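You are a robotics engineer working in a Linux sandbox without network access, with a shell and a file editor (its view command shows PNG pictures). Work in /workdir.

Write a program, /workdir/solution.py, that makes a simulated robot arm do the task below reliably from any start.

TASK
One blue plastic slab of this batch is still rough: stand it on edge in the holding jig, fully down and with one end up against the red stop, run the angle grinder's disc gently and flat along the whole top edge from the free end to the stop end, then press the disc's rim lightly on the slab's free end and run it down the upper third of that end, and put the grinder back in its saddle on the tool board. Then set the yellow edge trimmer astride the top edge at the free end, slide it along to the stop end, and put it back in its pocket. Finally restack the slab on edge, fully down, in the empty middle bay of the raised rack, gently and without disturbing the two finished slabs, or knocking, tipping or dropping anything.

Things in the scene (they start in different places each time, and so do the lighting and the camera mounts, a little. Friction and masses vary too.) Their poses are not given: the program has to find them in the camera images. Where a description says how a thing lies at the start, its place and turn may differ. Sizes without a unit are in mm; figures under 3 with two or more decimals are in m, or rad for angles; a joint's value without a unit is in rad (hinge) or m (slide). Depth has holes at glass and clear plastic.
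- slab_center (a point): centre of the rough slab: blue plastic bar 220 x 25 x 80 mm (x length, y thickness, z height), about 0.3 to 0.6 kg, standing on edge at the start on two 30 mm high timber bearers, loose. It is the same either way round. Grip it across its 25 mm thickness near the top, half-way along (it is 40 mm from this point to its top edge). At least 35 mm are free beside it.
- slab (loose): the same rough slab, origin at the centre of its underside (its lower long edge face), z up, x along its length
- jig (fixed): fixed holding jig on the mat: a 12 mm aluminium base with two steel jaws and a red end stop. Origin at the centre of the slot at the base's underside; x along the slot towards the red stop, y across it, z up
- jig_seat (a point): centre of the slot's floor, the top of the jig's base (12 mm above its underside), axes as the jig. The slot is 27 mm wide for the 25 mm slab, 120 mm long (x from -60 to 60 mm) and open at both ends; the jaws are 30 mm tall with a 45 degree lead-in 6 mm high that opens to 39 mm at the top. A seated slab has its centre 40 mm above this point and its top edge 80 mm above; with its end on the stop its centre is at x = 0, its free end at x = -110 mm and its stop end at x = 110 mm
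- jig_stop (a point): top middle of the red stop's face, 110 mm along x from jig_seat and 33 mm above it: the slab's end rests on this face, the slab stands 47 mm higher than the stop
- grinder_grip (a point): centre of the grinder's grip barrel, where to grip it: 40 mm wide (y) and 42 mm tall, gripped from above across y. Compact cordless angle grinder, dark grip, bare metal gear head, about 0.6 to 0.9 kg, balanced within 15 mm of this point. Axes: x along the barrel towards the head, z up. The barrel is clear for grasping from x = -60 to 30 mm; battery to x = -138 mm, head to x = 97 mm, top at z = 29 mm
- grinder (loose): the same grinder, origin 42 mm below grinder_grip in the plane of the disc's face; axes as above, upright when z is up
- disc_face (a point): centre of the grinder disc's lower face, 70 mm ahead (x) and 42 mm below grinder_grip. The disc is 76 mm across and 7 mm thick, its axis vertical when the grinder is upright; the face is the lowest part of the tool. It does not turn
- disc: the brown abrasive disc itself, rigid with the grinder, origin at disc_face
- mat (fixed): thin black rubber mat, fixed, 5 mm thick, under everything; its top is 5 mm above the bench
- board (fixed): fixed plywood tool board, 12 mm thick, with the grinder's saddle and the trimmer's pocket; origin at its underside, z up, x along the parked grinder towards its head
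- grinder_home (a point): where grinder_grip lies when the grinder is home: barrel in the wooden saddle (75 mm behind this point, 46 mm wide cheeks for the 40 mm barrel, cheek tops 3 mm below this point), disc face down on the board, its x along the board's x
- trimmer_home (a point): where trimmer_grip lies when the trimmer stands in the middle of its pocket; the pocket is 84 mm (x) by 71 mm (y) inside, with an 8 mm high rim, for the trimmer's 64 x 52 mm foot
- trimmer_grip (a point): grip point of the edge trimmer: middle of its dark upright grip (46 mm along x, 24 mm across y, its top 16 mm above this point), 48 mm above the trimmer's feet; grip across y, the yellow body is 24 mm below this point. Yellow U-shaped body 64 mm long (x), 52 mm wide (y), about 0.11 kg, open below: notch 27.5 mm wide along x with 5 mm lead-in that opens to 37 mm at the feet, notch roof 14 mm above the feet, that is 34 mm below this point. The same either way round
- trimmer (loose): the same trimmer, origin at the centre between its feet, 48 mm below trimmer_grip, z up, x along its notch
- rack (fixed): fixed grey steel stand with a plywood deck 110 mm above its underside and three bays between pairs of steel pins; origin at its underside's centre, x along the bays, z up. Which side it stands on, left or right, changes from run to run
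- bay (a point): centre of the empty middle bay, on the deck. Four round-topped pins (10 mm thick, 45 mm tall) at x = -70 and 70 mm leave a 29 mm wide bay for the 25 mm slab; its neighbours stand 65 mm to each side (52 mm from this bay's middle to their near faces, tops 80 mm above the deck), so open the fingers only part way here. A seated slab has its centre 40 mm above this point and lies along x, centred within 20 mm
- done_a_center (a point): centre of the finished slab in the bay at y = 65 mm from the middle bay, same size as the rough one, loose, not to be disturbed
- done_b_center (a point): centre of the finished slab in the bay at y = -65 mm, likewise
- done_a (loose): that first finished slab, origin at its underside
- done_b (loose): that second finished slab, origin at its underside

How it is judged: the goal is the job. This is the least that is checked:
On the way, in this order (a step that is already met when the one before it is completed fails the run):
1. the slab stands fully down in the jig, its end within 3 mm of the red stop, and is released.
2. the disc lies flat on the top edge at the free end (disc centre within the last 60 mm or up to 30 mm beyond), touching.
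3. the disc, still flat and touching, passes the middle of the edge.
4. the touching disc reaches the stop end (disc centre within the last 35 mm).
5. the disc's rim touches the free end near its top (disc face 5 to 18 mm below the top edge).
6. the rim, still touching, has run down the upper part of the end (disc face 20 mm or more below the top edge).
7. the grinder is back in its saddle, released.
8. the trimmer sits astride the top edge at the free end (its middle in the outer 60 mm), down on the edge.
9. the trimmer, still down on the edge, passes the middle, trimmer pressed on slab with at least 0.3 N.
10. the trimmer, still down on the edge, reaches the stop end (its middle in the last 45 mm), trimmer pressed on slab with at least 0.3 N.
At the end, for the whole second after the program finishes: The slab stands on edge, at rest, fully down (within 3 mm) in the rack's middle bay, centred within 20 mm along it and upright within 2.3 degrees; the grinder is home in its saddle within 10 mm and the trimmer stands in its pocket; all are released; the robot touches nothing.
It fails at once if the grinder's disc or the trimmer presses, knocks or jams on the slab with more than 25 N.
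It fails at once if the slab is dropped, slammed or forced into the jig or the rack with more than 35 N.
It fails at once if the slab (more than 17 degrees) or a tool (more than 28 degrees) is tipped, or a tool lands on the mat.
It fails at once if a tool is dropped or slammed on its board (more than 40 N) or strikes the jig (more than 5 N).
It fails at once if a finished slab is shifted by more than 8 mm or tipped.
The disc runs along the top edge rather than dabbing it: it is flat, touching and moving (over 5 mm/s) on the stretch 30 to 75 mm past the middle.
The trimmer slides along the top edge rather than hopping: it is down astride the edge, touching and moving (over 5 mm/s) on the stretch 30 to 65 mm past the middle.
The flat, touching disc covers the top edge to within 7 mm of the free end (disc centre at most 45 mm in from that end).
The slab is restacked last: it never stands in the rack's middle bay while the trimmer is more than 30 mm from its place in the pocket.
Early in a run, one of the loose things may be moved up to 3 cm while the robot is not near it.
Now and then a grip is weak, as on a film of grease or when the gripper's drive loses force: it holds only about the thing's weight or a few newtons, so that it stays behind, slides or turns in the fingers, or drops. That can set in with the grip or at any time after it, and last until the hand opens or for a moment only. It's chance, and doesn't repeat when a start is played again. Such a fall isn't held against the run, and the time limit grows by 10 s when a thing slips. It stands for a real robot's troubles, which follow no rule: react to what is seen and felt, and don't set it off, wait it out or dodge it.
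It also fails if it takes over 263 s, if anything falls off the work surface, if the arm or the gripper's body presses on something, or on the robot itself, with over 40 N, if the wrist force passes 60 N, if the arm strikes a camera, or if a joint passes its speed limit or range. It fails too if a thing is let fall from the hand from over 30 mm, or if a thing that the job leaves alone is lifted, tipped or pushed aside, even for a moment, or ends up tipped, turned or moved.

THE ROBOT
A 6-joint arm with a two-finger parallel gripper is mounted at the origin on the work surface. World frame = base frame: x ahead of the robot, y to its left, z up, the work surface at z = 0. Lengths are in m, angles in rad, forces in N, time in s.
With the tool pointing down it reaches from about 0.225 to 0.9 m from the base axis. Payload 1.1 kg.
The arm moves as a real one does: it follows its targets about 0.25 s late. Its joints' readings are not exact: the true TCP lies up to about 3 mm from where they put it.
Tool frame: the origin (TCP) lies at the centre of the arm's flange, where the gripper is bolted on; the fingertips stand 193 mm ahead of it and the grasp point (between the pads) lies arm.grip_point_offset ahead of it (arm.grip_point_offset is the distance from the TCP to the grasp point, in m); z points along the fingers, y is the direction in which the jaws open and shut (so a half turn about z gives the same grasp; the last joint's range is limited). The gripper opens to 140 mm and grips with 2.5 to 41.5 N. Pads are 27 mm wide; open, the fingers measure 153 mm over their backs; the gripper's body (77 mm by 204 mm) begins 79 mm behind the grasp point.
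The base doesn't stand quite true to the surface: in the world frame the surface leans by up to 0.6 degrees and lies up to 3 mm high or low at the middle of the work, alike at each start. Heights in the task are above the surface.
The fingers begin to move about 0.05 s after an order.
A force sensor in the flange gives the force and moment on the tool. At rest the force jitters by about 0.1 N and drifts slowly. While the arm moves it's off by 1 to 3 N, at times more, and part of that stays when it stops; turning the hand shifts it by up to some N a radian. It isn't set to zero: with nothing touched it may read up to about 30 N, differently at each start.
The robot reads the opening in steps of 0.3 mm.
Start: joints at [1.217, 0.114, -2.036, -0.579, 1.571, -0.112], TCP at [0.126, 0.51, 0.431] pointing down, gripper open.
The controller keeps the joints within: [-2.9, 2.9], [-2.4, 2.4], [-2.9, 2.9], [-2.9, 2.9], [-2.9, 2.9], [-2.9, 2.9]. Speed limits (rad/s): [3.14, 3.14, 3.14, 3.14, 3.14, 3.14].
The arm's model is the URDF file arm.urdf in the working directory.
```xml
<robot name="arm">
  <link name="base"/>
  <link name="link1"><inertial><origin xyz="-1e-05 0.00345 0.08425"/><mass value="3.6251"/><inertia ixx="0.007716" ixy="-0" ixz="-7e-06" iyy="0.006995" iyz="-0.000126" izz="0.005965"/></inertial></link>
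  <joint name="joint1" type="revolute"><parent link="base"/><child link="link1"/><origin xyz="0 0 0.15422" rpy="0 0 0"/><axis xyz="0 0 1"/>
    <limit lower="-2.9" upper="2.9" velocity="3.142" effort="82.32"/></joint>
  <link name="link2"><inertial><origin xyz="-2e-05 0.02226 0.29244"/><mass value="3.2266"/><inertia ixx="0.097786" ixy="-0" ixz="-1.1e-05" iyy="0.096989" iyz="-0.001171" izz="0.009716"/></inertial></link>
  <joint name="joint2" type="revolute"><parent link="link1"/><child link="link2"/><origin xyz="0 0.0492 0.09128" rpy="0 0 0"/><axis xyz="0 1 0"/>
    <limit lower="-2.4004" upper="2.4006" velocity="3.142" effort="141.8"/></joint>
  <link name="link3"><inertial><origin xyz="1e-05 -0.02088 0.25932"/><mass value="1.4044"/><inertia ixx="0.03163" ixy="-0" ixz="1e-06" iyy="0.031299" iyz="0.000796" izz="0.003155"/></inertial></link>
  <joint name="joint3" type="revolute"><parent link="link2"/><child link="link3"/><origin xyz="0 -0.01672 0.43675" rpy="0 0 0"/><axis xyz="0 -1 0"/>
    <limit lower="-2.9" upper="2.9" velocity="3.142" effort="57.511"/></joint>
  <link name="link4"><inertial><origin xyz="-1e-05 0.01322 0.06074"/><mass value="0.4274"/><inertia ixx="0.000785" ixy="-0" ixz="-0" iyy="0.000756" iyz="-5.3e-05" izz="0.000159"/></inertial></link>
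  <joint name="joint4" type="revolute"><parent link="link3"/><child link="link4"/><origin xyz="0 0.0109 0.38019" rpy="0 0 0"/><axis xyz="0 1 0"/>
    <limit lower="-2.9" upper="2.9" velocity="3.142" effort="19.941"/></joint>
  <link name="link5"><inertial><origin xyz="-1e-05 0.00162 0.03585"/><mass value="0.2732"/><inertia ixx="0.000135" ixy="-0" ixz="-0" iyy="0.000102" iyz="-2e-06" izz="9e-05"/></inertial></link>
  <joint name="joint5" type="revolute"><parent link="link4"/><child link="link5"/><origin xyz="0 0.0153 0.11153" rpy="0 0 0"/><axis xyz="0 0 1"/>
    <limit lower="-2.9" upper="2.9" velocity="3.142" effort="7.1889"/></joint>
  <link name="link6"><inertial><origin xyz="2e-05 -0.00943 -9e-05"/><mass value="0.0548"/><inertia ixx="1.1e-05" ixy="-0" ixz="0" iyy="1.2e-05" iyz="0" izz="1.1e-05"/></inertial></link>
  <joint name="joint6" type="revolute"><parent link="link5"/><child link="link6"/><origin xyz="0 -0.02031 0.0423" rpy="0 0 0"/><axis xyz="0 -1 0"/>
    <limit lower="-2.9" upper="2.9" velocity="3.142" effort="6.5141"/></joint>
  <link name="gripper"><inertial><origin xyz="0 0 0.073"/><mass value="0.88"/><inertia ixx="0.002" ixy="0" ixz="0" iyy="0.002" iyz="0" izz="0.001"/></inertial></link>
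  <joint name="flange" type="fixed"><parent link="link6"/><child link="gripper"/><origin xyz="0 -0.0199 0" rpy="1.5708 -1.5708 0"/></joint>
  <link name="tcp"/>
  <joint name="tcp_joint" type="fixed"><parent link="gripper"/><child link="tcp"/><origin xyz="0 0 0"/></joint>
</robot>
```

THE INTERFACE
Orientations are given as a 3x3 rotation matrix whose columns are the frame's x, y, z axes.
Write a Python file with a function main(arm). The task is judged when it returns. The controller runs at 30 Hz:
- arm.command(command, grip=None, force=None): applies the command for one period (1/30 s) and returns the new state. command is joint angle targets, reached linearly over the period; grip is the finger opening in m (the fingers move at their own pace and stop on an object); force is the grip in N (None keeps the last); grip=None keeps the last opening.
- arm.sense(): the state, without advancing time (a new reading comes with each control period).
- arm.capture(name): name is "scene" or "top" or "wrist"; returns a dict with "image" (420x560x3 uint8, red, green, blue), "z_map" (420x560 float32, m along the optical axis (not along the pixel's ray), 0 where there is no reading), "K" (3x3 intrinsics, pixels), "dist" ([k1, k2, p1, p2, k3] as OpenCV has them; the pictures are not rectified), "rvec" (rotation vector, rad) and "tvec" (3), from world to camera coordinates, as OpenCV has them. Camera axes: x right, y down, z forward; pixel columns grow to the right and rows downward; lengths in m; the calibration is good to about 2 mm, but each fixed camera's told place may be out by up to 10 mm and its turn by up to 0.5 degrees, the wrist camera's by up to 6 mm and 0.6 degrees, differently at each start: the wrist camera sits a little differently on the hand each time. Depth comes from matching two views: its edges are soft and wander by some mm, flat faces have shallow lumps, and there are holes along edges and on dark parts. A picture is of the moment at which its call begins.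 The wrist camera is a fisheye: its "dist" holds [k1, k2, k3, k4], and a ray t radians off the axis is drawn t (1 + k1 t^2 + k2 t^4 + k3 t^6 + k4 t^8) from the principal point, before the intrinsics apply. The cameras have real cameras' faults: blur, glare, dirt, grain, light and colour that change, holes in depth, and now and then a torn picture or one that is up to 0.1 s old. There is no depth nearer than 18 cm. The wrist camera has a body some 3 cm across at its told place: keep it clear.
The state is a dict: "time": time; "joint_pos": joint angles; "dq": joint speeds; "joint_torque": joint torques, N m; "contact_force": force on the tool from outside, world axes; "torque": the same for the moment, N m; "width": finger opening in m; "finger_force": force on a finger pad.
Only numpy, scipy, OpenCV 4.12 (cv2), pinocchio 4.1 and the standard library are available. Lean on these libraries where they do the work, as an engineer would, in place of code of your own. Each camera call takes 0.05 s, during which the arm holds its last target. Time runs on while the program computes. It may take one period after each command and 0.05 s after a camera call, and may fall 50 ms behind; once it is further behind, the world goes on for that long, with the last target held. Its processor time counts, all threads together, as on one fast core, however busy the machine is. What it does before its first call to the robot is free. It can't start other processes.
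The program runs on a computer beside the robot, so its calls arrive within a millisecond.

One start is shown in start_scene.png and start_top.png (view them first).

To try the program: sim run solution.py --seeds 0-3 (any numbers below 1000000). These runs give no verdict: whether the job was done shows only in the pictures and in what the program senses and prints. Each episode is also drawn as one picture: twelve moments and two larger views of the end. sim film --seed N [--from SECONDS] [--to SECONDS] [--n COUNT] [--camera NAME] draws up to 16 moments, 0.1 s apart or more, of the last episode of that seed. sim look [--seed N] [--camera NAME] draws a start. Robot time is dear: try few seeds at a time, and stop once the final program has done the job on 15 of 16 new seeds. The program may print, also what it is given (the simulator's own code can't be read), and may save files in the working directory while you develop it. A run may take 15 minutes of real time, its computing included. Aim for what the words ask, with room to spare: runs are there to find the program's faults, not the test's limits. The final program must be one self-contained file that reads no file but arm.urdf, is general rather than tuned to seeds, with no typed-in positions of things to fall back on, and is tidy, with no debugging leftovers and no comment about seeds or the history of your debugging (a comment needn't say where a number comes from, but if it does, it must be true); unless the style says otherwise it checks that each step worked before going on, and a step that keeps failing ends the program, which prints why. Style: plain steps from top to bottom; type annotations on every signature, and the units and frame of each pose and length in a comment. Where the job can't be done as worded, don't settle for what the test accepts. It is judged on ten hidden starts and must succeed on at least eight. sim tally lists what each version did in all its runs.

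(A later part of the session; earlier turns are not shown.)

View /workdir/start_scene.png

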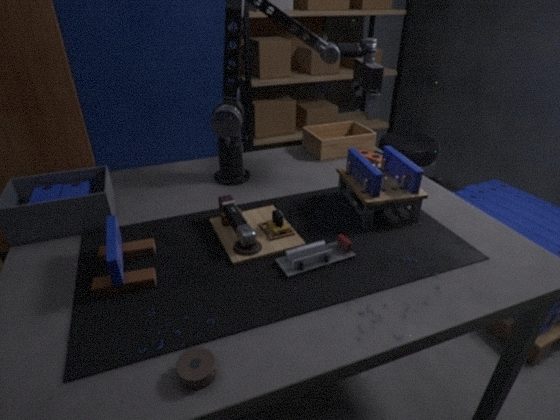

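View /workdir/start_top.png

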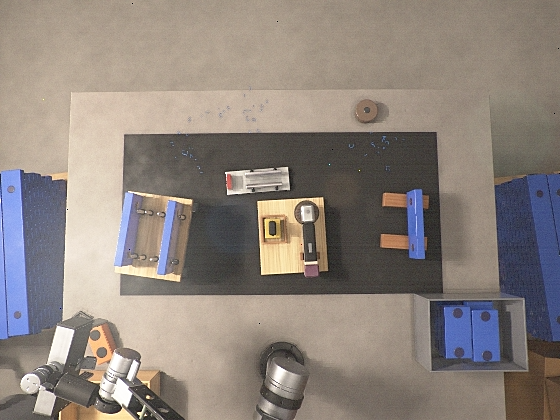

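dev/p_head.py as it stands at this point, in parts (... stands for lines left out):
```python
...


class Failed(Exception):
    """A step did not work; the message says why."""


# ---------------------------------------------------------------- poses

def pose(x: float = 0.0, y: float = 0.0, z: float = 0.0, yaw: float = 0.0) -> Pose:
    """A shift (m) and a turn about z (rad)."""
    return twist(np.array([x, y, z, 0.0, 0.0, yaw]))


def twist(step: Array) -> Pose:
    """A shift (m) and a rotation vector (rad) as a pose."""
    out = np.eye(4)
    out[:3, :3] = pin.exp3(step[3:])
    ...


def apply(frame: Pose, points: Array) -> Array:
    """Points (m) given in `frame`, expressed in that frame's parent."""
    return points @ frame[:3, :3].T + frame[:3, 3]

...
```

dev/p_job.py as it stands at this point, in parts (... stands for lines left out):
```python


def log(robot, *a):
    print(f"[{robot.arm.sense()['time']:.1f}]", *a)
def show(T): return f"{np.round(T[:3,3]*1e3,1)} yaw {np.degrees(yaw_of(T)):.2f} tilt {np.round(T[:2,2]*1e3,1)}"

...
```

```bash
cd /workdir; cat > dev/p_head.py <<'E'
"""Deburr a plastic slab: seat it in the jig, grind it, trim it and restack it.

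Lengths are in m, angles in rad, forces in N and times in s, unless a comment says mm.
A Pose is in the world frame unless its comment names another. The steps of the job are in main().
"""
from dataclasses import dataclass
from typing import Any, Callable

import cv2
import numpy as np
import pinocchio as pin
from scipy.ndimage import map_coordinates
from scipy.optimize import least_squares

cv2.setNumThreads(1)

Array = np.ndarray
Pose = np.ndarray  # 4x4 rigid transform, m
MM = 0.001  # m


class Failed(Exception):
    """A step did not work; the message says why."""


# ---------------------------------------------------------------- poses

def twist(step: Array) -> Pose:
    """A shift (m) and a rotation vector (rad) as a pose."""
    out = np.eye(4)
    out[:3, :3] = pin.exp3(step[3:6])
    out[:3, 3] = step[:3]
    return out


def pose(x: float = 0.0, y: float = 0.0, z: float = 0.0, yaw: float = 0.0) -> Pose:
    """A shift (m) and a turn about z (rad)."""
    return twist(np.array([x, y, z, 0.0, 0.0, yaw]))


def inv(frame: Pose) -> Pose:
    return np.linalg.inv(frame)


def apply(frame: Pose, points: Array) -> Array:
    """Points (m) given in `frame`, expressed in that frame's parent."""
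    return points @ frame[:3, :3].T + frame[:3, 3]


def wrap(angle: float) -> float:
    return (angle + np.pi) % (2 * np.pi) - np.pi


def yaw_of(frame: Pose) -> float:
    """Direction of the frame's x axis, rad."""
    return float(np.arctan2(frame[1, 0], frame[0, 0]))


def bearing_of(frame: Pose) -> float:
    """Direction in which the frame lies from the robot's base, rad."""
    return float(np.arctan2(frame[1, 3], frame[0, 3]))


def apart(a: Pose, b: Pose) -> float:
    """Horizontal distance between two frames, m."""
    return float(np.linalg.norm((a - b)[:2, 3]))


def at_height(frame: Pose, height: float) -> Pose:
    """The frame moved to a world z (m)."""
    return pose(z=height - frame[2, 3]) @ frame


def aligned(frame: Pose, yaw: float) -> Pose:
    """The frame or its half turn about z, whichever points nearer to `yaw` (rad)."""
    return frame if abs(wrap(yaw_of(frame) - yaw)) <= np.pi / 2 else frame @ pose(yaw=np.pi)


def outward(frame: Pose) -> Pose:
    """The frame or its half turn about z, whichever points away from the base."""
    return aligned(frame, bearing_of(frame))


def heading_of(frame: Pose) -> float:
    """The frame's yaw (rad) within half a turn of its bearing, which is how the wrist has to get there."""
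    return bearing_of(frame) + wrap(yaw_of(frame) - bearing_of(frame))


def blend(start: Pose, goal: Pose, share: float) -> Pose:
    """The pose a share (0 to 1) of the way along the straight line between two nearly upright poses."""
    ends = [np.r_[end[:3, 3], pin.log3((end @ pose(yaw=-heading_of(end)))[:3, :3]), heading_of(end)]
            for end in (start, goal)]
    between = (1 - share) * ends[0] + share * ends[1]
    return twist(between) @ pose(yaw=between[6])
E
cat > dev/p_vis.py <<'E'


# ---------------------------------------------------------------- shapes of the things

@dataclass(frozen=True)
class Shape:
    """What a thing looks like from above. Lengths in m, in the thing's own frame."""
    name: str
    boxes: Array  # rows x0, x1, y0, y1, z0, z1, lowest top first; the first is the floor around the thing
    outline: Array  # rows x, y, outward normal x, y, z0, z1, shade
    eye: tuple[float, float]  # x and z of the wrist camera when it looks at the thing
    fixed: bool = False  # it stands on the mat, so the floor helps to measure its height and lean
    lean: tuple[float, float] = (0.01, 0.01)  # rad, how far it may roll and pitch from the first guess


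BRIGHT, DARK, COLOURED = 1, -1, 0  # shade: how the inside of an outline differs from the outside


def boxes(*rows: tuple[float, ...]) -> Array:
    """Boxes written in mm, returned in m."""
    return np.array(rows, float) * MM


def flanks(box: tuple[float, ...], shade: int, corner: float = 4.0) -> Array:
    """Outline points on the two sides of a box (mm) that run along x, up to `corner` mm from their ends."""
    x0, x1, y0, y1, z0, z1 = np.array(box) * MM
    return np.array([(x, y, 0, normal, z0, z1, shade) for y, normal in ((y0, -1), (y1, 1))
                     for x in np.linspace(x0 + corner * MM, x1 - corner * MM, 30)])


def ends(box: tuple[float, ...], shade: int, corner: float = 4.0) -> Array:
    """Outline points on the other two sides of a box (mm)."""
    x0, x1, y0, y1, z0, z1 = np.array(box) * MM
    count = int(np.clip((y1 - y0) / (2 * MM), 10, 30))
    return np.array([(x, y, normal, 0, z0, z1, shade) for x, normal in ((x0, -1), (x1, 1))
                     for y in np.linspace(y0 + corner * MM, y1 - corner * MM, count)])


def sides(box: tuple[float, ...], shade: int, corner: float = 4.0) -> Array:
    """Outline points all round a box (mm)."""
    return np.vstack([flanks(box, shade, corner), ends(box, shade, corner)])


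def ring(x: float, y: float, radius: float, z: float, shade: int) -> Array:
    """Outline points round a flat disc (mm)."""
    turns = np.linspace(0, 2 * np.pi, 32, endpoint=False)
    return np.array([((x + radius * c) * MM, (y + radius * s) * MM, c, s, z * MM, z * MM, shade)
                     for c, s in zip(np.cos(turns), np.sin(turns))])


# Boxes and pins are written in mm, each in its thing's frame. Sizes that the task does not give were measured in
# wrist camera pictures; rounded parts are given the size at which they appear.
JIG_BASE = (-86, 130, -40, 40, 0, 12)
JIG = Shape("jig",
            boxes((-110, 155, -65, 65, -5, 0), JIG_BASE, (-60, 60, 14, 26, 12, 41.5), (-60, 60, -26, -14, 12, 41.5),
                  (110, 124, -25, 25, 12, 45)),
            sides(JIG_BASE, BRIGHT), eye=(0.02, 0.3), fixed=True)
BOARD_PLATE = (-125, 125, -112.5, 112.5, 0, 12)
BOARD = Shape("tool board", boxes((-145, 145, -132, 132, -5, 0), BOARD_PLATE), sides(BOARD_PLATE, BRIGHT),
              eye=(0.02, 0.31), fixed=True)
RACK_DECK = (-130, 130, -100, 100, 98, 110)
RACK_PINS = [(x, y) for x in (-70, 70) for y in (-19.5, 19.5)]
RACK = Shape("rack",
             boxes((-155, 155, -125, 125, -5, 0), RACK_DECK,
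                   *[(x - 4, x + 4, y - 4, y + 4, 110, 154.5) for x, y in RACK_PINS],
                   (-110, 110, 52.5, 77.5, 110, 190), (-110, 110, -77.5, -52.5, 110, 190)),
             np.vstack([sides(RACK_DECK, BRIGHT)] + [ring(x, y, 9, 112, DARK) for x, y in RACK_PINS]),
             eye=(0.025, 0.425), fixed=True)
SLAB_BODY = (-109.3, 109.3, -12.2, 12.2, 0, 80)
SLAB = Shape("slab", boxes((-135, 135, -45, 45, -5, 0), SLAB_BODY), sides(SLAB_BODY, COLOURED),
             eye=(0.025, 0.315), lean=(0.0, 0.01))
GRINDER_BARREL, GRINDER_SWITCH = (-88, 35, -18.8, 18.8, 50, 63), (-60, -30, -5.2, 5.2, 65, 66)
GRINDER = Shape("grinder",
                boxes((-160, 125, -50, 50, -5, 0), (37, 95, -21, 21, 21, 62.4), GRINDER_BARREL, GRINDER_SWITCH,
                      (-97, -89, -21, 21, 21, 67), (-135, -98, -22, 22, 15, 71)),
                np.vstack([flanks(GRINDER_BARREL, DARK, corner=8), ends(GRINDER_SWITCH, BRIGHT, corner=2)]),
                eye=(0.01, 0.29), lean=(0.0, 0.01))
TRIMMER_HANDLE = (-22.3, 22.3, -11.5, 11.5, 50, 64)
TRIMMER = Shape("trimmer", boxes((-55, 55, -50, 50, -5, 0), (-32, 32, -26, 26, 0, 24), TRIMMER_HANDLE),
                sides(TRIMMER_HANDLE, DARK, corner=6), eye=(0.005, 0.29), lean=(0.0, 0.0))

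MAT_TOP = 5 * MM  # m, world z
SEAT = pose(z=12 * MM)  # the seated slab, jig frame
BAY = pose(z=110 * MM)  # the restacked slab, rack frame
GRINDER_HOME = pose(5 * MM, -52.5 * MM, 12 * MM)  # the parked grinder, board frame
TRIMMER_HOME = pose(25 * MM, 62.5 * MM, 12 * MM)  # the parked trimmer, board frame
LOADED_BOARD = Shape("tool board with its tools",
                     np.vstack([BOARD.boxes, TRIMMER.boxes[1:] + np.repeat(TRIMMER_HOME[:3, 3], 2),
                                GRINDER.boxes[1:] + np.repeat(GRINDER_HOME[:3, 3], 2)]),
                     BOARD.outline, BOARD.eye)
# What the open hand hides from the wrist camera: its body and fingers, mm in the hand frame.
HAND_SHADOW = boxes((-42, 42, -106, 106, 120, 180), (-20, 20, 62, 85, -18, 120), (-20, 20, -85, -62, -18, 120))


def top_points(solids: Array, count: int, inset: float = 0.0) -> Array:
    """About `count` points strewn over what shows of boxes from above, `inset` from the edges (m, their frame)."""
    strewn = (np.arange(1, count + 1)[:, None] * [0.7548776662, 0.5698402910]) % 1  # even, but not in rows
    shares = np.sqrt((solids[:, 1] - solids[:, 0]) * (solids[:, 3] - solids[:, 2]))
    points = np.empty((0, 3))
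    for (x0, x1, y0, y1, _, z), share in zip(solids, shares / shares.sum()):
        px, py = points[:, 0], points[:, 1]
        points = points[(px < x0 - inset) | (px > x1 + inset) | (py < y0 - inset) | (py > y1 + inset)]
        face = [x0 + inset, y0 + inset] + strewn[:round(count * share)] * (np.array([x1 - x0, y1 - y0]) - 2 * inset)
        points = np.vstack([points, np.c_[face, np.full(len(face), z)]])
    return points


def level_points(shape: Shape) -> Array:
    """Points (m, the thing's frame) well inside the faces whose height is known."""
    return top_points(shape.boxes if shape.fixed else shape.boxes[1:], 400, 3 * MM)


def hidden(eye: Array, points: Array, solids: Array) -> Array:
    """Which points lie behind one of the boxes, seen from the eye (all in m, in one frame)."""
    rays = (points - eye)[:, None, :] + 1e-12
    near, far = (solids[:, 0::2] - eye) / rays, (solids[:, 1::2] - eye) / rays
    enter, leave = np.minimum(near, far).max(2), np.maximum(near, far).min(2)
    return ((enter < leave) & (enter > 0) & (enter < 0.985)).any(1)


# ---------------------------------------------------------------- finding things roughly, by their relief

@dataclass
class View:
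    """A picture with its depth."""
    image: Array  # red, green, blue
    depth: Array  # m along the optical axis, 0 where unknown
    matrix: Array  # intrinsics, pixels
    distortion: Array
    camera: Pose  # world frame, as told
    hand: Pose  # world frame

    def project(self, points: Array) -> Array:
        """Pixels of points (m, camera frame) in a wrist picture."""
        return cv2.fisheye.projectPoints(points.reshape(1, -1, 3), np.zeros(3), np.zeros(3),
                                         self.matrix, self.distortion)[0].reshape(-1, 2)

    def rays(self, pixels: Array) -> Array:
        """Directions (camera frame, z = 1) of pixels."""
        undistort = cv2.fisheye.undistortPoints if len(self.distortion) == 4 else cv2.undistortPoints
        flat = undistort(pixels.reshape(-1, 1, 2).astype(float), self.matrix, self.distortion).reshape(-1, 2)
        return np.c_[flat, np.ones(len(flat))]

    def cloud(self) -> tuple[Array, Array]:
        """All measured points (m, camera frame) and their colours."""
        rows, columns = np.nonzero(self.depth)
        return self.rays(np.c_[columns, rows]) * self.depth[rows, columns, None], self.image[rows, columns]


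def merge(shots: list[dict], hand: Pose) -> View:
    """The median of three pictures taken at rest, which drops a torn one."""
    def median(key: str) -> Array:
        a, b, c = (shot[key] for shot in shots)
        return np.maximum(np.minimum(a, b), np.minimum(np.maximum(a, b), c))

    last = shots[-1]
    camera = inv(twist(np.r_[np.ravel(last["tvec"]), np.ravel(last["rvec"])]))
    return View(median("image").astype(np.float32), median("z_map"), np.array(last["K"], float),
                np.array(last["dist"], float), camera, hand)


class Relief:
    """Heights of a point cloud on a grid of `cell` that spans `reach` round its frame's origin (all in m)."""

    def __init__(self, points: Array, cell: float, reach: float) -> None:
        self.cell, self.reach = cell, reach
        self.size = round(2 * reach / cell) + 1
        self.heights = np.full(self.size ** 2, -np.inf, np.float32)
        points = points[np.abs(points[:, :2]).max(1) < reach - 2 * cell]
        np.maximum.at(self.heights, self.index(points[:, 0], points[:, 1]), points[:, 2].astype(np.float32))

    def index(self, x: Array, y: Array) -> Array:
        i, j = (np.clip(((v + self.reach) / self.cell + 0.5).astype(np.int32), 0, self.size - 1) for v in (x, y))
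        return i * self.size + j

    def search(self, model: Array, places: Array, yaws: Array) -> tuple[Pose, float]:
        """The place and yaw (the relief's frame) at which a shape's top points fit best, and how badly (0 to 1)."""
        floor = model[:, 2] == model[:, 2].min()  # may be hidden or cluttered, but lies well below the top
        ceiling = np.float32((model[:, 2].min() + model[:, 2].max()) / 2)
        best, lowest = np.eye(4), np.inf
        for yaw in yaws:
            x, y, z = apply(pose(yaw=yaw), model).astype(np.float32).T
            found = self.heights[self.index(places[:, :1] + x, places[:, 1:] + y)]
            off = np.where(np.isinf(found), 0.6, np.minimum(np.abs(found - z) / (15 * MM), 1))
            misfit = np.where(floor, found > ceiling, off).mean(1)
            if misfit.min() < lowest:
                best, lowest = pose(*places[misfit.argmin()], yaw=yaw), float(misfit.min())
        return best, lowest


class Survey:
    """What the top camera sees within the arm's reach; points in m, world x and y, z above the mat."""

    def __init__(self, view: View) -> None:
        points, colours = view.cloud()
        points = apply(view.camera, points)
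        within = (np.hypot(points[:, 0], points[:, 1]) < 0.95) & (points[:, 0] > 0.1)
        points, colours = points[within], colours[within]
        low = np.abs(points[:, 2]) < 40 * MM
        mat = points[low & (colours.sum(1) < np.percentile(colours[low].sum(1), 25))][::5]
        plane = least_squares(lambda p: mat[:, :2] @ p[:2] + p[2] - mat[:, 2], np.zeros(3),
                              loss="cauchy", f_scale=3 * MM).x
        points[:, 2] -= points[:, :2] @ plane[:2] + plane[2]
        red, green, blue = colours.T
        self.points = {"any": points, "blue": points[blue > 1.15 * red + 5], "red": points[red > 1.15 * green + 5]}
        self.relief = Relief(points, 4 * MM, 1.0)

    def find(self, shape: Shape, colour: str, mark: Array, bases: tuple[float, ...] = (0.0,)) -> Pose:
        """The pose, to about 15 mm, of an upright thing whose origin is one of `bases` (m) above the mat.

        Its point `mark` (m, its own frame) is tried on every point of that colour and height.
        """
        best, lowest = None, 0.45
        for base in bases:
            marks = self.points[colour][np.abs(self.points[colour][:, 2] - base - mark[2]) < 14 * MM]
            if len(marks):
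                places = (np.unique(np.round(marks[:, :2] / (6 * MM)), axis=0) * 6 * MM).astype(np.float32)
                model = top_points(shape.boxes, 500) - [mark[0], mark[1], -base]
                found, misfit = self.relief.search(model, places, np.arange(-np.pi, np.pi, 0.06))
                print("find", shape.name, base, round(misfit, 3))  #DEV
                if misfit < lowest:
                    best, lowest = found @ pose(-mark[0], -mark[1], MAT_TOP + base), misfit
        if best is None:
            raise Failed(f"the top camera does not see the {shape.name} standing upright")
        return best


def grid(half_width: float, step: float) -> Array:
    """Places (x, y in m) in a square round the origin."""
    ticks = np.arange(-half_width, half_width + step / 2, step, dtype=np.float32)
    return np.stack(np.meshgrid(ticks, ticks), -1).reshape(-1, 2)


def match_relief(shape: Shape, guess: Pose, view: View, mount: Pose) -> Pose:
    """A thing's pose to about 2 mm from the wrist camera's depth, within some 50 mm and 0.25 rad of the guess.

    `mount` corrects the told camera pose, in the camera frame.
    """
    cloud, thing = apply(view.camera @ mount, view.cloud()[0]), guess
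    for count, places, yaws in ((600, grid(44 * MM, 4 * MM), np.linspace(-0.25, 0.25, 11)),
                                (2000, grid(14 * MM, 2 * MM), np.linspace(-0.04, 0.04, 5)),
                                (5000, grid(4 * MM, 1 * MM), np.linspace(-0.02, 0.02, 5))):
        relief = Relief(apply(inv(thing), cloud), 2 * MM, 0.3)
        shift, _ = relief.search(top_points(shape.boxes, count), places, yaws)
        tops = apply(shift, level_points(shape))
        rise = relief.heights[relief.index(tops[:, 0], tops[:, 1])] - tops[:, 2]
        rise = rise[np.abs(rise) < 18 * MM]
        thing = thing @ shift @ pose(z=float(np.median(rise)) if len(rise) else 0.0)
    if len(rise) < 40 or abs((inv(guess) @ thing)[1, 3]) > 55 * MM:
        raise Failed(f"the {shape.name} is not where it was expected")
    return thing


# ---------------------------------------------------------------- measuring things finely, by their outlines

@dataclass
class Sighting:
    """Outline and face measurements of one thing in one wrist picture."""
    camera: Pose  # world frame, as told
    edge_rays: Array  # camera frame
    edge_points: Array  # m, the thing's frame
    edge_normals: Array  # the thing's frame
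    face_points: Array  # m, camera frame
    face_heights: Array  # m, the thing's frame

    def errors(self, thing: Pose, mount: Pose, margins: Array) -> tuple[Array, Array]:
        """Sideways errors of the outline and height errors of the faces, m.

        `margins` (m, along x and y) is how much larger the lighting makes the outline look.
        """
        camera = inv(thing) @ self.camera @ mount
        rays, eye = self.edge_rays @ camera[:3, :3].T, camera[:3, 3]
        hits = eye + rays * ((self.edge_points[:, 2] - eye[2]) / rays[:, 2])[:, None]
        return (((hits - self.edge_points) * self.edge_normals).sum(1) - self.edge_normals[:, :2] ** 2 @ margins,
                apply(camera, self.face_points)[:, 2] - self.face_heights)

    def residuals(self, thing: Pose, mount: Pose, margins: Array) -> Array:
        """The errors in units of their usual scatter."""
        edges, faces = self.errors(thing, mount, margins)
        return np.r_[edges / (0.6 * MM), faces / (1.5 * MM)]

    def agrees(self, thing: Pose, mount: Pose, margins: Array) -> bool:
        """Whether enough of the ends, the flanks and the faces lie where the pose puts them."""
        edges, faces = self.errors(thing, mount, margins)
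        on_ends, on_flanks, _ = (self.edge_normals[np.abs(edges) < 1.2 * MM] ** 2).sum(0)
        return bool(on_ends >= 6 and on_flanks >= 20 and (np.abs(faces) < 2 * MM).sum() >= 40)


def sight(shape: Shape, thing: Pose, view: View, mount: Pose, window: float) -> Sighting:
    """Measure the outline and the faces within `window` (m) of where the pose `thing` puts them."""
    camera = inv(thing) @ view.camera @ mount  # the thing's frame
    eye, to_camera, to_hand = camera[:3, 3], inv(camera), inv(view.hand) @ thing

    def in_sight(points: Array) -> Array:
        pixels = view.project(apply(to_camera, points))
        return ((np.abs(pixels - view.matrix[:2, 2]) < 190).all(1) & ~hidden(eye, points, shape.boxes[1:])
                & ~hidden(apply(to_hand, eye), apply(to_hand, points), HAND_SHADOW))

    # A side face in view shows two edges close together, so only upper edges that hide their side are used.
    line = shape.outline
    points, normals = line[:, [0, 1, 5]], np.c_[line[:, 2:4], np.zeros(len(line))]  # m, the thing's frame
    side_width = ((eye - points) * normals).sum(1) * (line[:, 5] - line[:, 4]) / (eye[2] - line[:, 5])  # m
    seen = (side_width < 1 * MM) & in_sight(points + 2 * MM * normals) & in_sight(points)
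    points, normals, shade = points[seen], normals[seen], line[seen, 6:]
    tops = level_points(shape)
    tops = tops[in_sight(tops)]
    if len(points) < 20 or len(tops) < 20:
        raise Failed(f"the {shape.name} is out of the wrist camera's sight")

    # Each edge lies where the picture changes most along its normal.
    offsets = np.arange(-window - 1 * MM, window + 1.1 * MM, 0.25 * MM)  # m along the normal
    pixels = view.project(apply(to_camera, points[:, None] + offsets[:, None] * normals[:, None]))
    profile = np.stack([map_coordinates(view.image[..., k], pixels.T[::-1], order=1) for k in range(3)], -1)
    profile = profile.reshape(len(points), len(offsets), 3)
    step = profile[:, :-8] - profile[:, 8:]
    contrast = np.where(shade == COLOURED, np.abs(step).mean(2), shade * step.mean(2))
    peak, at = contrast.max(1), contrast.argmax(1)
    near_peak = np.abs(np.arange(contrast.shape[1]) - at[:, None]) <= 6
    weights = np.maximum(contrast - 0.7 * peak[:, None], 1e-9) * near_peak
    shift = weights @ offsets[4:-4] / weights.sum(1)  # m along the normal
    good = (peak > 8) & (at > 0) & (at < contrast.shape[1] - 1)
    edges = apply(to_camera, points + shift[:, None] * normals)

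    pixels = np.round(view.project(apply(to_camera, tops))).astype(int)
    faces = view.rays(pixels) * view.depth[pixels[:, 1], pixels[:, 0], None]  # m, camera frame
    level = np.abs(apply(camera, faces)[:, 2] - tops[:, 2]) < window + 1 * MM
    return Sighting(view.camera, edges[good], points[good], normals[good], faces[level], tops[level, 2])


def solve(residuals: Callable[[Array], Array], prior: list[float]) -> Array:
    """Robust least squares from zero; `prior` is how far each unknown is expected to be from zero."""
    result = least_squares(lambda u: np.r_[residuals(u * prior), 0.3 * u], np.zeros(len(prior)),
                           loss="cauchy", max_nfev=25)
    return result.x * prior


def fit(shape: Shape, thing: Pose, view: View, mount: Pose) -> tuple[Pose, Sighting]:
    """Refine a thing's pose in one wrist picture."""
    for window in (4 * MM, 3.5 * MM, 3 * MM):
        seen = sight(shape, thing, view, mount, window)
        found = solve(lambda u: seen.residuals(thing @ twist(u), mount, u[6:]),
                      [3 * MM, 3 * MM, 3 * MM, *shape.lean, 0.03, 0.3 * MM, 0.3 * MM])
        thing = thing @ twist(found)
    print("     ", shape.name, show(thing), (found[6:] * 1e3).round(2), sidestats(seen, thing, mount, found[6:]))  #DEV
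    if not seen.agrees(thing, mount, found[6:]):
        raise Failed(f"the {shape.name} does not match its shape in the wrist picture")
    return thing, seen


def fit_mount(sightings: list[Sighting], thing: Pose) -> tuple[Pose, Pose]:
    """The wrist camera's mounting error (camera frame), and the pose of a fixed thing seen from several sides."""
    found = solve(lambda u: np.concatenate([s.residuals(thing @ twist(u[6:]), twist(u), u[12:]) for s in sightings]),
                  [3 * MM] * 3 + [0.006] * 3 + [20 * MM] * 3 + [0.03] * 3 + [0.3 * MM] * 2)
    mount, thing = twist(found), thing @ twist(found[6:])
    print("mount", (found[:6] * 1e3).round(2), show(thing), *[sidestats(s, thing, mount, found[12:]) for s in sightings], sep="\n      ")  #DEV
    if not all(s.agrees(thing, mount, found[12:]) for s in sightings):
        raise Failed("the wrist camera's views do not agree with each other")
    return mount, thing
E
cat > dev/p_rob.py <<'E'


# ---------------------------------------------------------------- the robot
# The hand frame has its origin at the grasp point, z up when the fingers point down,
# y along the jaws' travel and x towards the wrist camera.

PERIOD = 1 / 30  # s
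OPEN = 0.14  # m, finger opening
FIRM, LOOSE, LIGHT = 41.5, 12.0, 5.0  # N, grip forces
TRAVEL_HEIGHT = 0.24  # m, world z of the grasp point at which the empty hand clears everything
GIVE = 0.2 * MM  # m of lead over the hand for each N of missing force


class Robot:
    """Moves the hand and reads its senses.

    The arm pushes ever harder while its target lies beyond an obstacle, so in contact the target
    is kept a small lead ahead of where the hand really is.
    """

    def __init__(self, arm: Any) -> None:
        self.arm = arm
        self.model = pin.buildModelFromUrdf("arm.urdf")
        self.data = self.model.createData()
        self.tcp = self.model.getFrameId("tcp")
        self.hand_in_tcp = pose(z=arm.grip_point_offset) @ np.diag([1.0, -1.0, -1.0, 1.0])  # tool frame
        self.state = arm.sense()
        self.joints = np.array(self.state["joint_pos"], float)  # rad, last commanded
        self.target = self.hand()  # world frame, last commanded
        self.opening, self.grip = OPEN, FIRM  # m, N
        self.held_width: float | None = None  # m, the opening while a thing is held
        self.readings = [self.wrench()]
        self.zero = self.wrench()

    def hand(self) -> Pose:
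        """Where the joints' readings put the hand."""
        pin.framesForwardKinematics(self.model, self.data, np.array(self.state["joint_pos"], float))
        return self.data.oMf[self.tcp].homogeneous @ self.hand_in_tcp

    def wrench(self) -> Array:
        """Force (N) and moment about the flange (N m), world axes."""
        return np.r_[self.state["contact_force"], self.state["torque"]]

    def load(self, periods: int = 2) -> Array:
        """The wrench since the last tare, averaged over some periods."""
        return np.mean(self.readings[-periods:], 0) - self.zero

    def resistance(self, direction: Array) -> float:
        """Force (N) against a world direction since the last tare."""
        return float(-self.load()[:3] @ direction)

    def grip_is_weak(self) -> bool:
        return self.state["finger_force"] < 0.75 * self.grip

    def step(self, target: Pose) -> None:
        """Command a hand pose for one period."""
        goal, joints = pin.SE3(target @ inv(self.hand_in_tcp)), self.joints.copy()
        for _ in range(10):
            pin.framesForwardKinematics(self.model, self.data, joints)
            error = pin.log6(self.data.oMf[self.tcp].actInv(goal)).vector
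            if np.linalg.norm(error) < 1e-6:
                break
            joints += np.linalg.solve(pin.computeFrameJacobian(self.model, self.data, joints, self.tcp), error)
        if (np.abs(joints - self.joints).max() > 2.9 * PERIOD
                or (np.abs(joints) > self.model.upperPositionLimit - 0.02).any()):
            raise Failed("the arm cannot reach the pose")
        self.joints, self.target = joints, target
        self.state = self.arm.command(joints, grip=self.opening, force=self.grip)
        self.readings = self.readings[-9:] + [self.wrench()]
        if self.held_width is not None and self.state["width"] < self.held_width - 4 * MM:
            self.opening, self.held_width = self.held_width + 20 * MM, None
            raise Failed("it slipped out of the fingers")

    def wait(self, seconds: float) -> None:
        for _ in range(round(seconds / PERIOD)):
            self.step(self.target)

    def settle(self) -> None:
        """Wait until the arm has caught up with its target."""
        self.wait(0.15)
        for _ in range(45):
            before = self.hand()
            self.step(self.target)
            change = np.abs(self.hand() - before)
            if change[:3, :3].max() < 1.5e-4 and change[:3, 3].max() < 0.05 * MM:
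                return

    def tare(self) -> None:
        self.settle()
        self.wait(0.2)
        self.zero = np.mean(self.readings[-7:], 0)

    def look(self, camera: str) -> View:
        self.settle()
        return merge([self.arm.capture(camera) for _ in range(3)], self.hand())

    def set_fingers(self, opening: float, grip: float) -> None:
        """Order an opening (m) and a grip force (N), and wait until the fingers stand still."""
        self.opening, self.grip, self.held_width = opening, grip, None
        self.wait(0.15)
        widths: list[float] = []
        while len(widths) < 5 or (np.ptp(widths[-5:]) > 0.35 * MM and len(widths) < 120):
            self.step(self.target)
            widths.append(self.state["width"])

    def move(self, goal: Pose, speed: float = 0.3) -> None:
        """Move through free space in a straight line, at a mean `speed` (m/s)."""
        start = self.target
        cruise = float(np.linalg.norm((goal - start)[:3, 3])) / speed  # s
        seconds = max(0.2, cruise, np.sqrt(cruise), abs(heading_of(goal) - heading_of(start)) / 1.2)
        count = int(np.ceil(seconds / PERIOD))
        for k in range(1, count + 1):
            self.step(blend(start, goal, (1 - np.cos(np.pi * k / count)) / 2))
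            if np.linalg.norm(self.load()[:3] + self.zero[:3] - self.readings[0][:3]) > 16:
                raise Failed("the hand bumped into something")

    def travel(self, goal: Pose, height: float, speed: float = 0.3) -> None:
        """Rise to `height` (m, world z), cross over and come down on the goal."""
        height = max(height, goal[2, 3])
        if self.target[2, 3] < height - 2 * MM:
            self.move(at_height(self.target, height), speed)
        self.move(at_height(goal, height), speed)
        if goal[2, 3] < height:
            self.move(goal, speed)

    def lean_on(self, direction: Array, lead: float, slide: Array | float = 0.0, guided: bool = False) -> None:
        """For one period, aim `lead` (m) ahead of the hand along a world direction and shift by `slide` (m, world).

        A `guided` hand also gives way across the jaws and in yaw, so that a slot can steer it.
        """
        ahead = (self.target - self.hand())[:3, 3] @ direction  # m
        target = pose(*(slide + direction * (lead - ahead))) @ self.target
        if guided:
            moments = self.load()[3:] @ target[:3, :3]  # N m, hand axes; far less noisy than the force
            roll, _, yaw = np.clip(moments - np.clip(moments, [-0.15, 0, -0.04], [0.15, 0, 0.04]), -0.6, 0.6)
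            target = target @ pose(y=5 * MM * roll * PERIOD, yaw=0.15 * yaw * PERIOD)
        self.step(target)

    def touch(self, direction: Array, distance: float) -> bool:
        """Creep along a world direction until it resists; False if it does not within `distance` (m)."""
        self.tare()
        start = self.hand()
        for _ in range(round(8 / PERIOD)):
            if self.resistance(direction) > 1.8:
                return True
            if (self.hand() - start)[:3, 3] @ direction > distance:
                break
            self.lean_on(direction, 1 * MM)
        return False

    def press(self, direction: Array, force: float, slide: Array | float = 0.0, guided: bool = False) -> None:
        """For one period, press along a world direction with `force` (N) and shift by `slide` (m, world)."""
        lead = np.clip(GIVE * (force - self.resistance(direction)), -2 * MM, 0.8 * MM)
        self.lean_on(direction, lead, slide, guided)

    def lower(self, goal: Pose, beyond: float, guided: bool = True) -> float:
        """Feel the way down to the goal, at most `beyond` (m) past it; returns how far (m) above it the hand rests."""
        down, slow_above = -goal[:3, 2], np.inf
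        pressed: list[float] = []  # m above the goal, for as long as something resists
        for _ in range(round(20 / PERIOD)):
            height = float((inv(goal) @ self.hand())[2, 3])
            if height < -beyond or (len(pressed) >= 12 and pressed[-12] - height < 0.12 * MM):
                break
            if self.resistance(down) > 2.0:
                pressed, slow_above = pressed + [height], height - 3 * MM
                self.press(down, 3.5, guided=guided)
            else:
                pressed = []
                lead = 0.9 * MM if height > slow_above > -np.inf and slow_above < np.inf else 0.35 * height
                self.lean_on(down, np.clip(lead, 0.9 * MM, 4 * MM), guided=guided)
        self.lean_on(down, 0.0)
        return height
E
python - <<'E'
s=open('/workdir/dev/p_rob.py').read()
s=s.replace("down, slow_above = -goal[:3, 2], np.inf","down, last_touch = -goal[:3, 2], np.inf  # world direction; m above the goal").replace("pressed, slow_above = pressed + [height], height - 3 * MM","pressed, last_touch = pressed + [height], height").replace("lead = 0.9 * MM if height > slow_above > -np.inf and slow_above < np.inf else 0.35 * height","lead = 0.35 * min(height, last_touch - height)  # m; slow near the goal and after a touch")
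open('/workdir/dev/p_rob.py','w').write(s)
E
cat > dev/p_job.py <<'E'


# ---------------------------------------------------------------- looking, picking and placing

ATTEMPTS = 4  # failures of one step that end the program
CAMERA_IN_HAND = np.array([80, 23, 162]) * MM  # m, hand frame


@dataclass
class Cell:
    """The robot and the fixed things."""
    robot: Robot
    park: Pose  # world frame: where the hand leaves the top camera's view free
    mount: Pose  # camera frame: correction of the told wrist camera pose
    jig: Pose  # world frame
    board: Pose  # world frame
    rack: Pose  # world frame


@dataclass
class Item:
    """A loose thing that gets picked up."""
    shape: Shape
    grasp: Pose  # the thing's frame: the hand that holds it
    width: float  # m between the pads
    least_weight: float  # N that the wrist must feel once it is lifted
    reversible: bool  # the same either way round
    colour: str  # of its top, for the top camera
    bases: tuple[float, ...]  # m above the mat at which it may stand
    rest: Pose | None = None  # world frame: where it last stood, None if that is not known

    def find(self, survey: Survey) -> Pose:
        return survey.find(self.shape, self.colour, np.array([0, 0, self.shape.boxes[-1, 5]]), self.bases)


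def retry(step: Callable[[int], Any]) -> Any:
    """Run a step, which is told the number of the attempt, until it works."""
    for attempt in range(ATTEMPTS - 1):
        try:
            return step(attempt)
        except Failed as reason:
            print(f"Trying again: {reason}.")
    return step(ATTEMPTS - 1)


def look_from_above(robot: Robot, shape: Shape, thing: Pose, offset: Pose) -> View:
    """A wrist picture from over the thing's centre line; `offset` (the thing's frame) moves the viewpoint."""
    eye = pose(*thing[:3, 3], yaw=yaw_of(thing)) @ offset @ pose(shape.eye[0], 0, shape.eye[1])
    hand = eye @ pose(*-CAMERA_IN_HAND)
    far = apart(hand, robot.target) > 0.2
    if robot.target[2, 3] < hand[2, 3] - 25 * MM:
        robot.move(at_height(robot.target, max(hand[2, 3], TRAVEL_HEIGHT * far)))
    robot.opening = OPEN
    robot.travel(hand, TRAVEL_HEIGHT if far else robot.target[2, 3])
    return robot.look("wrist")


def measure(robot: Robot, mount: Pose, shape: Shape, guess: Pose, attempt: int) -> Pose:
    """A thing's pose from the wrist camera; each attempt looks from another place, to get round glare."""
    offset = pose(x=(0, 20, -10, 10)[attempt] * MM, z=12 * MM * attempt)  # the thing's frame
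    view = look_from_above(robot, shape, guess, offset)
    rough = match_relief(shape, guess, view, mount)
    x, y = np.abs((inv(guess) @ rough)[:2, 3])  # m, the thing's frame
    if x > 20 * MM or y > (20 * MM if shape.fixed else 7 * MM):
        view = look_from_above(robot, shape, rough, offset)
        rough = match_relief(shape, rough, view, mount)
    return fit(shape, rough, view, mount)[0]


def calibrate(robot: Robot, jig: Pose, attempt: int) -> tuple[Pose, Pose]:
    """The wrist camera's mounting error (camera frame) and the jig's pose, from three views of the jig."""
    sightings, untouched = [], np.eye(4)
    for offset in (pose(-30 * MM), pose(70 * MM), pose(40 * MM, yaw=np.pi)):  # jig frame
        view = look_from_above(robot, JIG, jig, offset @ pose(y=8 * MM * attempt, z=12 * MM * attempt))
        found, seen = fit(JIG, match_relief(JIG, jig, view, untouched), view, untouched)
        sightings.append(seen)
    return fit_mount(sightings, found)


def locate(cell: Cell, item: Item) -> Pose:
    """Measure where an item stands; the top camera searches for it if its place is not known."""
    robot = cell.robot
    if item.rest is None:
        robot.travel(cell.park, TRAVEL_HEIGHT)
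        item.rest = item.find(Survey(robot.look("top")))
    guess, item.rest = item.rest, None
    if item.reversible:
        sideways = abs(np.sin(yaw_of(guess) - bearing_of(guess))) > 0.9
        guess = aligned(guess, yaw_of(robot.target)) if sideways else outward(guess)
    guess = pose(*guess[:3, 3]) @ twist(np.r_[0, 0, 0, pin.log3(cell.board[:3, :3]) * [1, 1, 0]]) \
        @ pose(yaw=yaw_of(guess))
    item.rest = retry(lambda attempt: measure(robot, cell.mount, item.shape, guess, attempt))
    return item.rest


def release(robot: Robot, item: Item) -> None:
    """Open the fingers part way and draw them out upwards."""
    robot.set_fingers(item.width + 20 * MM, FIRM)
    robot.move(robot.target @ pose(z=50 * MM), 0.15)


def pick(robot: Robot, item: Item) -> None:
    """Grip an item where it was just measured, lift it a little and check that it has come along."""
    grasp = item.rest @ item.grasp
    robot.opening = item.width + 24 * MM
    robot.move(grasp @ pose(z=55 * MM), 0.2)
    robot.set_fingers(item.width + 24 * MM, FIRM)
    robot.move(grasp, 0.08)
    robot.tare()
    robot.set_fingers(0.0, LIGHT)
    robot.set_fingers(0.0, FIRM)
    if abs(robot.state["width"] - item.width) > 2 * MM:
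        release(robot, item)
        raise Failed("the fingers did not close on it squarely")
    robot.held_width = robot.state["width"]
    robot.move(grasp @ pose(z=6 * MM), 0.03)
    robot.settle()
    log(robot, "lifted", robot.load(6).round(2), round(robot.state["finger_force"], 1))  #DEV
    if robot.grip_is_weak() or -robot.load(6)[2] < item.least_weight:
        robot.move(grasp, 0.01)
        robot.settle()
        release(robot, item)
        raise Failed("the grip is too weak to lift it")


def carry(robot: Robot, item: Item, place: Pose, above: float, height: float) -> None:
    """Take the held item at `height` (m, world z of its underside) to `above` (m) over a place, and tare there."""
    robot.travel(place @ pose(z=above) @ item.grasp, height + item.grasp[2, 3], 0.25)
    item.rest = place
    robot.tare()


def set_down(robot: Robot, item: Item, place: Pose, depth: float) -> None:
    """Lower the held item on to a place and let go, unless it stops more than `depth` (m) short of it."""
    goal = place @ item.grasp
    short = robot.lower(goal, 8 * MM)  # m
    log(robot, "down", round(short * 1e3, 2), show(inv(goal) @ robot.hand()))  #DEV
    if short > 2 * MM:  # it has moved in the fingers: a looser grip lets it level itself
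        robot.grip = LOOSE
        short = robot.lower(goal, 8 * MM)
        robot.grip = FIRM
        log(robot, "down again", round(short * 1e3, 2))  #DEV
    if short > depth:
        raise Failed(f"it stops {short / MM:.0f} mm short of its place")
    release(robot, item)


def is_at(found: Pose, place: Pose, along: tuple[float, float], across: float) -> bool:
    """Whether a thing stands fully down and level on a place, within limits (m) along its x and y."""
    off = inv(place) @ found  # the place's frame
    print("      off", show(off))  #DEV
    return bool(along[0] < off[0, 3] < along[1] and abs(off[1, 3]) < across and abs(off[2, 3]) < 2 * MM
                and abs(off[1, 0]) < 0.07 and abs(off[2, 0]) < 0.02)


def handle(cell: Cell, item: Item, work: list[Callable[[], None]], put: Callable[[], None],
           is_placed: Callable[[Pose], bool]) -> None:
    """Pick an item up, do the work with it, put it in its place and look that it is there.

    After a failure the item is set down if it is still held, found again and gripped afresh.
    """
    robot, failures, was_put = cell.robot, 0, False
    while True:
        try:
            source = locate(cell, item)
            if not work and is_placed(source):
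                return
            if was_put:
                was_put = False
                raise Failed("it does not stand properly in its place")
            pick(robot, item)
            while work:
                work[0]()
                work.pop(0)
            put()
            was_put = True
        except Failed as reason:
            failures += 1
            log(robot, "failure")  #DEV
            if failures == ATTEMPTS:
                raise Failed(f"{item.shape.name}: {reason}") from None
            print(f"Trying again with the {item.shape.name}: {reason}.")
            recover(robot, item, put)


def recover(robot: Robot, item: Item, put: Callable[[], None]) -> None:
    """Get the hand empty after a failure, and forget the item's place if it was lost on the way."""
    try:
        robot.move(robot.hand() @ pose(z=2 * MM))
        if robot.held_width is not None:
            put()
    except Failed:
        if robot.held_width is not None:
            raise
    if item.rest is not None and apart(item.rest, robot.hand()) > 0.12:
        item.rest = None


# ---------------------------------------------------------------- the slab

SLAB_HALF, SLAB_TOP = 110 * MM, 80 * MM  # m, slab frame: x of its ends, z of its top edge


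def put_in_jig(cell: Cell, slab: Item) -> None:
    """Lower the slab into the slot a little short of the stop, slide it against the stop and set it down."""
    robot, to_stop = cell.robot, cell.jig[:3, 0]  # world direction
    entry = aligned(cell.jig @ SEAT @ pose(-6 * MM), yaw_of(robot.target))
    carry(robot, slab, entry, 55 * MM, 0.125)
    if robot.lower(entry @ slab.grasp, -2 * MM) < 2.5 * MM and robot.touch(to_stop, 11 * MM):
        log(robot, "stop", show(inv(entry @ slab.grasp) @ robot.hand()))  #DEV
        for _ in range(15):
            robot.press(to_stop, 1.0)
    set_down(robot, slab, entry, 22 * MM)


def put_in_rack(cell: Cell, slab: Item) -> None:
    bay = cell.rack @ BAY
    carry(cell.robot, slab, bay, 65 * MM, 0.225)
    set_down(cell.robot, slab, bay, 32 * MM)


# ---------------------------------------------------------------- the tools

TOOL_HEIGHT = 0.135  # m, world z of a carried tool's underside
PRESSURE = 3.0  # N, of a tool on the slab
DISC_AHEAD, DISC_RADIUS = 70 * MM, 38 * MM  # m, grinder frame
NOTCH_DEPTH = 14 * MM  # m, trimmer frame: z of the notch's roof
# Undersides of the gripper's body, its fingers and the grinder it holds, mm in the hand frame.
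GRINDING_UNDERSIDES = boxes((-39, 39, -102, 102, 79, 79)), boxes((-14, 14, -30, 30, -12, -12)), \
    boxes((-138, 97, -24, 24, -30, -30))


def put_home(robot: Robot, tool: Item, home: Pose) -> None:
    carry(robot, tool, aligned(home, yaw_of(home)), 45 * MM, TOOL_HEIGHT)
    set_down(robot, tool, home, 30 * MM)


def stroke(robot: Robot, into: Array, path: Array, speed: float, guided: bool = False) -> None:
    """Keep the touching tool pressed along `into` (world direction) while it runs along `path` (m, world)."""
    count = round(np.linalg.norm(path) / speed / PERIOD) + 12
    ramp = np.minimum(np.minimum(np.arange(1, count + 1), np.arange(count, 0, -1)), 12)
    start, forces = robot.hand(), []
    for share in np.r_[np.zeros(10), ramp / ramp.sum(), np.zeros(12)]:
        robot.press(into, PRESSURE, path * share, guided)
        forces.append(robot.resistance(into))
        if robot.grip_is_weak() or abs((robot.hand() - start)[:3, 3] @ into) > 2.5 * MM:
            raise Failed("it slips in the fingers")
        if np.linalg.norm(robot.load()[:3]) > 12:
            raise Failed("it catches on the slab")
    log(robot, "stroke", np.round([min(forces), np.mean(forces), max(forces)], 2), round((robot.hand() - start)[:3, 3] @ into * 1e3, 2))  #DEV
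    if np.convolve(forces, np.ones(6) / 6, "valid").min() < 1.0:
        raise Failed("it lost touch with the slab")


def land_on_edge(robot: Robot, tool: Item, place: Pose, above: float, guided: bool) -> None:
    """Bring a tool down on the slab's top edge from `above` (m); it must touch at the expected height."""
    rest = tool.rest
    carry(robot, tool, place, above, TOOL_HEIGHT)
    tool.rest = place if guided else rest
    short = robot.lower(place @ tool.grasp, 5 * MM, guided)  # m
    log(robot, "landed", round(short * 1e3, 2))  #DEV
    if abs(short) > 2.5 * MM:
        raise Failed(f"it meets the slab {short / MM:.0f} mm from the expected height")


def grinder_at(slab: Pose, x: float, z: float, turn: float) -> Pose:
    """The grinder with its disc's face at x and z (m, slab frame), turned by `turn` (rad) from the slab's x."""
    return slab @ pose(x, 0, z, turn) @ pose(-DISC_AHEAD)


def choose_turn(cell: Cell, grinder: Item, slab: Pose) -> float:
    """How to turn the grinder (rad from the slab's x): as near square to it as the rack and the trimmer allow."""
    undersides = np.vstack([top_points(part, 150) for part in GRINDING_UNDERSIDES])  # m, hand frame
    obstacles = ((cell.rack, RACK.boxes[1:]), (cell.board @ TRIMMER_HOME, TRIMMER.boxes[1:]))
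    lifted = at_height(cell.board @ GRINDER_HOME, TOOL_HEIGHT)

    def clearance(turn: float) -> float:
        low = grinder_at(slab, -SLAB_HALF - DISC_RADIUS - 10 * MM, SLAB_TOP - 30 * MM, turn)
        places = [low] + [grinder_at(slab, x, SLAB_TOP, turn) for x in np.linspace(-SLAB_HALF, SLAB_HALF, 7)]
        places += [blend(lifted, at_height(low, TOOL_HEIGHT), share) for share in (0.25, 0.5, 0.75)]
        points, gaps = np.vstack([apply(place @ grinder.grasp, undersides) for place in places]), []
        for frame, solids in obstacles:
            local = apply(inv(frame), points)[:, None]
            gaps.append(np.linalg.norm(local - np.clip(local, solids[:, 0::2] - [0, 0, 1], solids[:, 1::2]),
                                       axis=2).min())
        return min(gaps)  # m

    square = min((-np.pi / 2, np.pi / 2), key=lambda turn: abs(wrap(yaw_of(slab) + turn - bearing_of(slab))))
    turns = square - np.sign(square) * np.radians([0, 15, -15, 30, -30, 45, 60, 75, 90, 105, 120, 135, 150])
    gaps = [min(clearance(turn), 25 * MM) for turn in turns]
    print("turn gaps", [round(clearance(t) * 1e3) for t in turns])  #DEV
    if max(gaps) < 5 * MM:
        raise Failed("there is no room for the grinder at the slab's free end")
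    return float(turns[np.argmax(gaps)])


def grind_top(robot: Robot, grinder: Item, slab: Pose, turn: float) -> None:
    """Run the flat disc along the top edge, from the free end to the stop end."""
    reach = SLAB_HALF - 8 * MM  # m, slab frame: x of the disc's centre at either end
    land_on_edge(robot, grinder, grinder_at(slab, -reach, SLAB_TOP, turn), 20 * MM, guided=False)
    stroke(robot, -slab[:3, 2], slab[:3, 0] * 2 * reach, 30 * MM)


def grind_end(robot: Robot, grinder: Item, slab: Pose, turn: float) -> None:
    """Run the disc's rim down the upper third of the free end."""
    first, last, gap = 8 * MM, 29 * MM, 8 * MM  # m: the face below the top edge; the rim before the end
    start = grinder_at(slab, -SLAB_HALF - DISC_RADIUS - gap, SLAB_TOP - first, turn) @ grinder.grasp
    robot.travel(start, start[2, 3] + first + 20 * MM, 0.15)
    try:
        if not robot.touch(slab[:3, 0], gap + 4 * MM) or abs(apart(robot.hand(), start) - gap) > 4 * MM:
            raise Failed("its rim does not meet the slab's end where expected")
        log(robot, "rim", round((apart(robot.hand(), start) - gap) * 1e3, 2))  #DEV
        stroke(robot, slab[:3, 0], -slab[:3, 2] * (last - first), 10 * MM)
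    finally:
        robot.move(pose(*(-slab[:3, 0] * gap)) @ robot.target, 0.05)


def trim_top(robot: Robot, trimmer: Item, slab: Pose) -> None:
    """Slide the trimmer astride the top edge, from the free end to the stop end."""
    reach = SLAB_HALF - 15 * MM  # m, slab frame: x of the trimmer's middle at either end
    start = aligned(slab @ pose(-reach, 0, SLAB_TOP - NOTCH_DEPTH), yaw_of(robot.target))
    land_on_edge(robot, trimmer, start, NOTCH_DEPTH + 15 * MM, guided=True)
    try:
        stroke(robot, -slab[:3, 2], slab[:3, 0] * 2 * reach, 30 * MM, guided=True)
    finally:
        trimmer.rest = robot.hand() @ inv(trimmer.grasp)
    robot.move(robot.target @ pose(z=NOTCH_DEPTH + 6 * MM), 0.04)


# ---------------------------------------------------------------- the job

def survey_cell(robot: Robot, slab: Item) -> Cell:
    """Find everything with the top camera, then calibrate the wrist camera and measure the fixed things."""
    def find_all(_: int) -> tuple[Pose, Pose, Pose, Pose]:
        survey = Survey(robot.look("top"))
        return (survey.find(JIG, "red", np.array([117, 0, 42]) * MM),
                survey.find(LOADED_BOARD, "any", GRINDER_HOME[:3, 3] + [0, 0, 63 * MM]),
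                outward(survey.find(RACK, "blue", np.array([0, 65, 190]) * MM)),
                slab.find(survey))

    park = robot.target
    rough_jig, rough_board, rough_rack, slab.rest = retry(find_all)
    mount, jig = retry(lambda attempt: calibrate(robot, rough_jig, attempt))
    rack = retry(lambda attempt: measure(robot, mount, RACK, rough_rack, attempt))
    board = retry(lambda attempt: measure(robot, mount, BOARD, rough_board, attempt))
    return Cell(robot, park, mount, jig, board, rack)


def do_job(robot: Robot) -> None:
    slab = Item(SLAB, pose(z=54 * MM), 25 * MM, 2.0, True, "blue", (30 * MM, 6 * MM))
    grinder = Item(GRINDER, pose(z=42 * MM), 40 * MM, 4.5, False, "any", (6 * MM,))
    trimmer = Item(TRIMMER, pose(z=48 * MM), 24 * MM, -1.0, True, "any", (6 * MM, 78 * MM))

    # 1. Find everything.
    cell = survey_cell(robot, slab)
    seat, bay = cell.jig @ SEAT, cell.rack @ BAY  # world frame
    grinder.rest = saddle = cell.board @ GRINDER_HOME  # world frame
    trimmer.rest = pocket = cell.board @ TRIMMER_HOME  # world frame

    # 2. Stand the slab in the jig, against the stop.
    handle(cell, slab, [], lambda: put_in_jig(cell, slab),
           lambda found: is_at(found, seat, (-2 * MM, 3 * MM), 3 * MM))
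    seated = aligned(slab.rest, yaw_of(seat))  # world frame, x towards the stop

    # 3. Grind its top edge and its free end, and put the grinder back.
    turn = choose_turn(cell, grinder, seated)
    handle(cell, grinder,
           [lambda: grind_top(robot, grinder, seated, turn), lambda: grind_end(robot, grinder, seated, turn)],
           lambda: put_home(robot, grinder, saddle),
           lambda found: is_at(found, saddle, (-5 * MM, 5 * MM), 4 * MM))

    # 4. Trim its top edge, and put the trimmer back.
    handle(cell, trimmer, [lambda: trim_top(robot, trimmer, seated)], lambda: put_home(robot, trimmer, pocket),
           lambda found: is_at(found, pocket, (-7 * MM, 7 * MM), 7 * MM))

    # 5. Restack it in the rack's middle bay.
    handle(cell, slab, [], lambda: put_in_rack(cell, slab),
           lambda found: is_at(found, bay, (-12 * MM, 12 * MM), 4 * MM))


def main(arm: Any) -> None:
    try:
        do_job(Robot(arm))
    except Failed as reason:
        print(f"Stopped: {reason}.")
    else:
        print("Done: the slab is ground, trimmed and restacked, and both tools are back.")
E
cat > dev/devfn.py <<'E'


def log(robot, *a): print(f"[{robot.arm.sense()['time']:.1f}]", *a)
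def show(T): return f"[{T[0,3]*1e3:.1f} {T[1,3]*1e3:.1f} {T[2,3]*1e3:.1f}] yaw {np.degrees(yaw_of(T)):.2f} tilt {np.round(T[:2,2]*1e3,1)}"
def sidestats(s,T,M,m):
    e,f=s.errors(T,M,m); o=[]
    for n in ((-1,0),(1,0),(0,-1),(0,1)):
        k=(s.edge_normals[:,:2]@n>.99); o.append(f"{np.median(e[k])*1e3:.1f}({k.sum()})" if k.any() else '-')
    return ' '.join(o)+f' sd {np.median(abs(e))*1.5e3:.2f} n {(s.edge_normals[np.abs(e) < 1.2 * MM] ** 2).sum(0)[:2].round()} {(abs(f)<.002).sum()}'
E
cat > dev/build.sh <<'E'
cd /workdir; cat dev/p_head.py dev/p_vis.py dev/p_rob.py dev/p_job.py > dev/full.py; grep -v '#DEV' dev/full.py > solution.py; cat dev/full.py dev/devfn.py dev/wrap.py > dev/t.py
E
sh dev/build.sh; rm -f dev/log_* dev/cap_*; sim run dev/t.py --seeds 2-5
```

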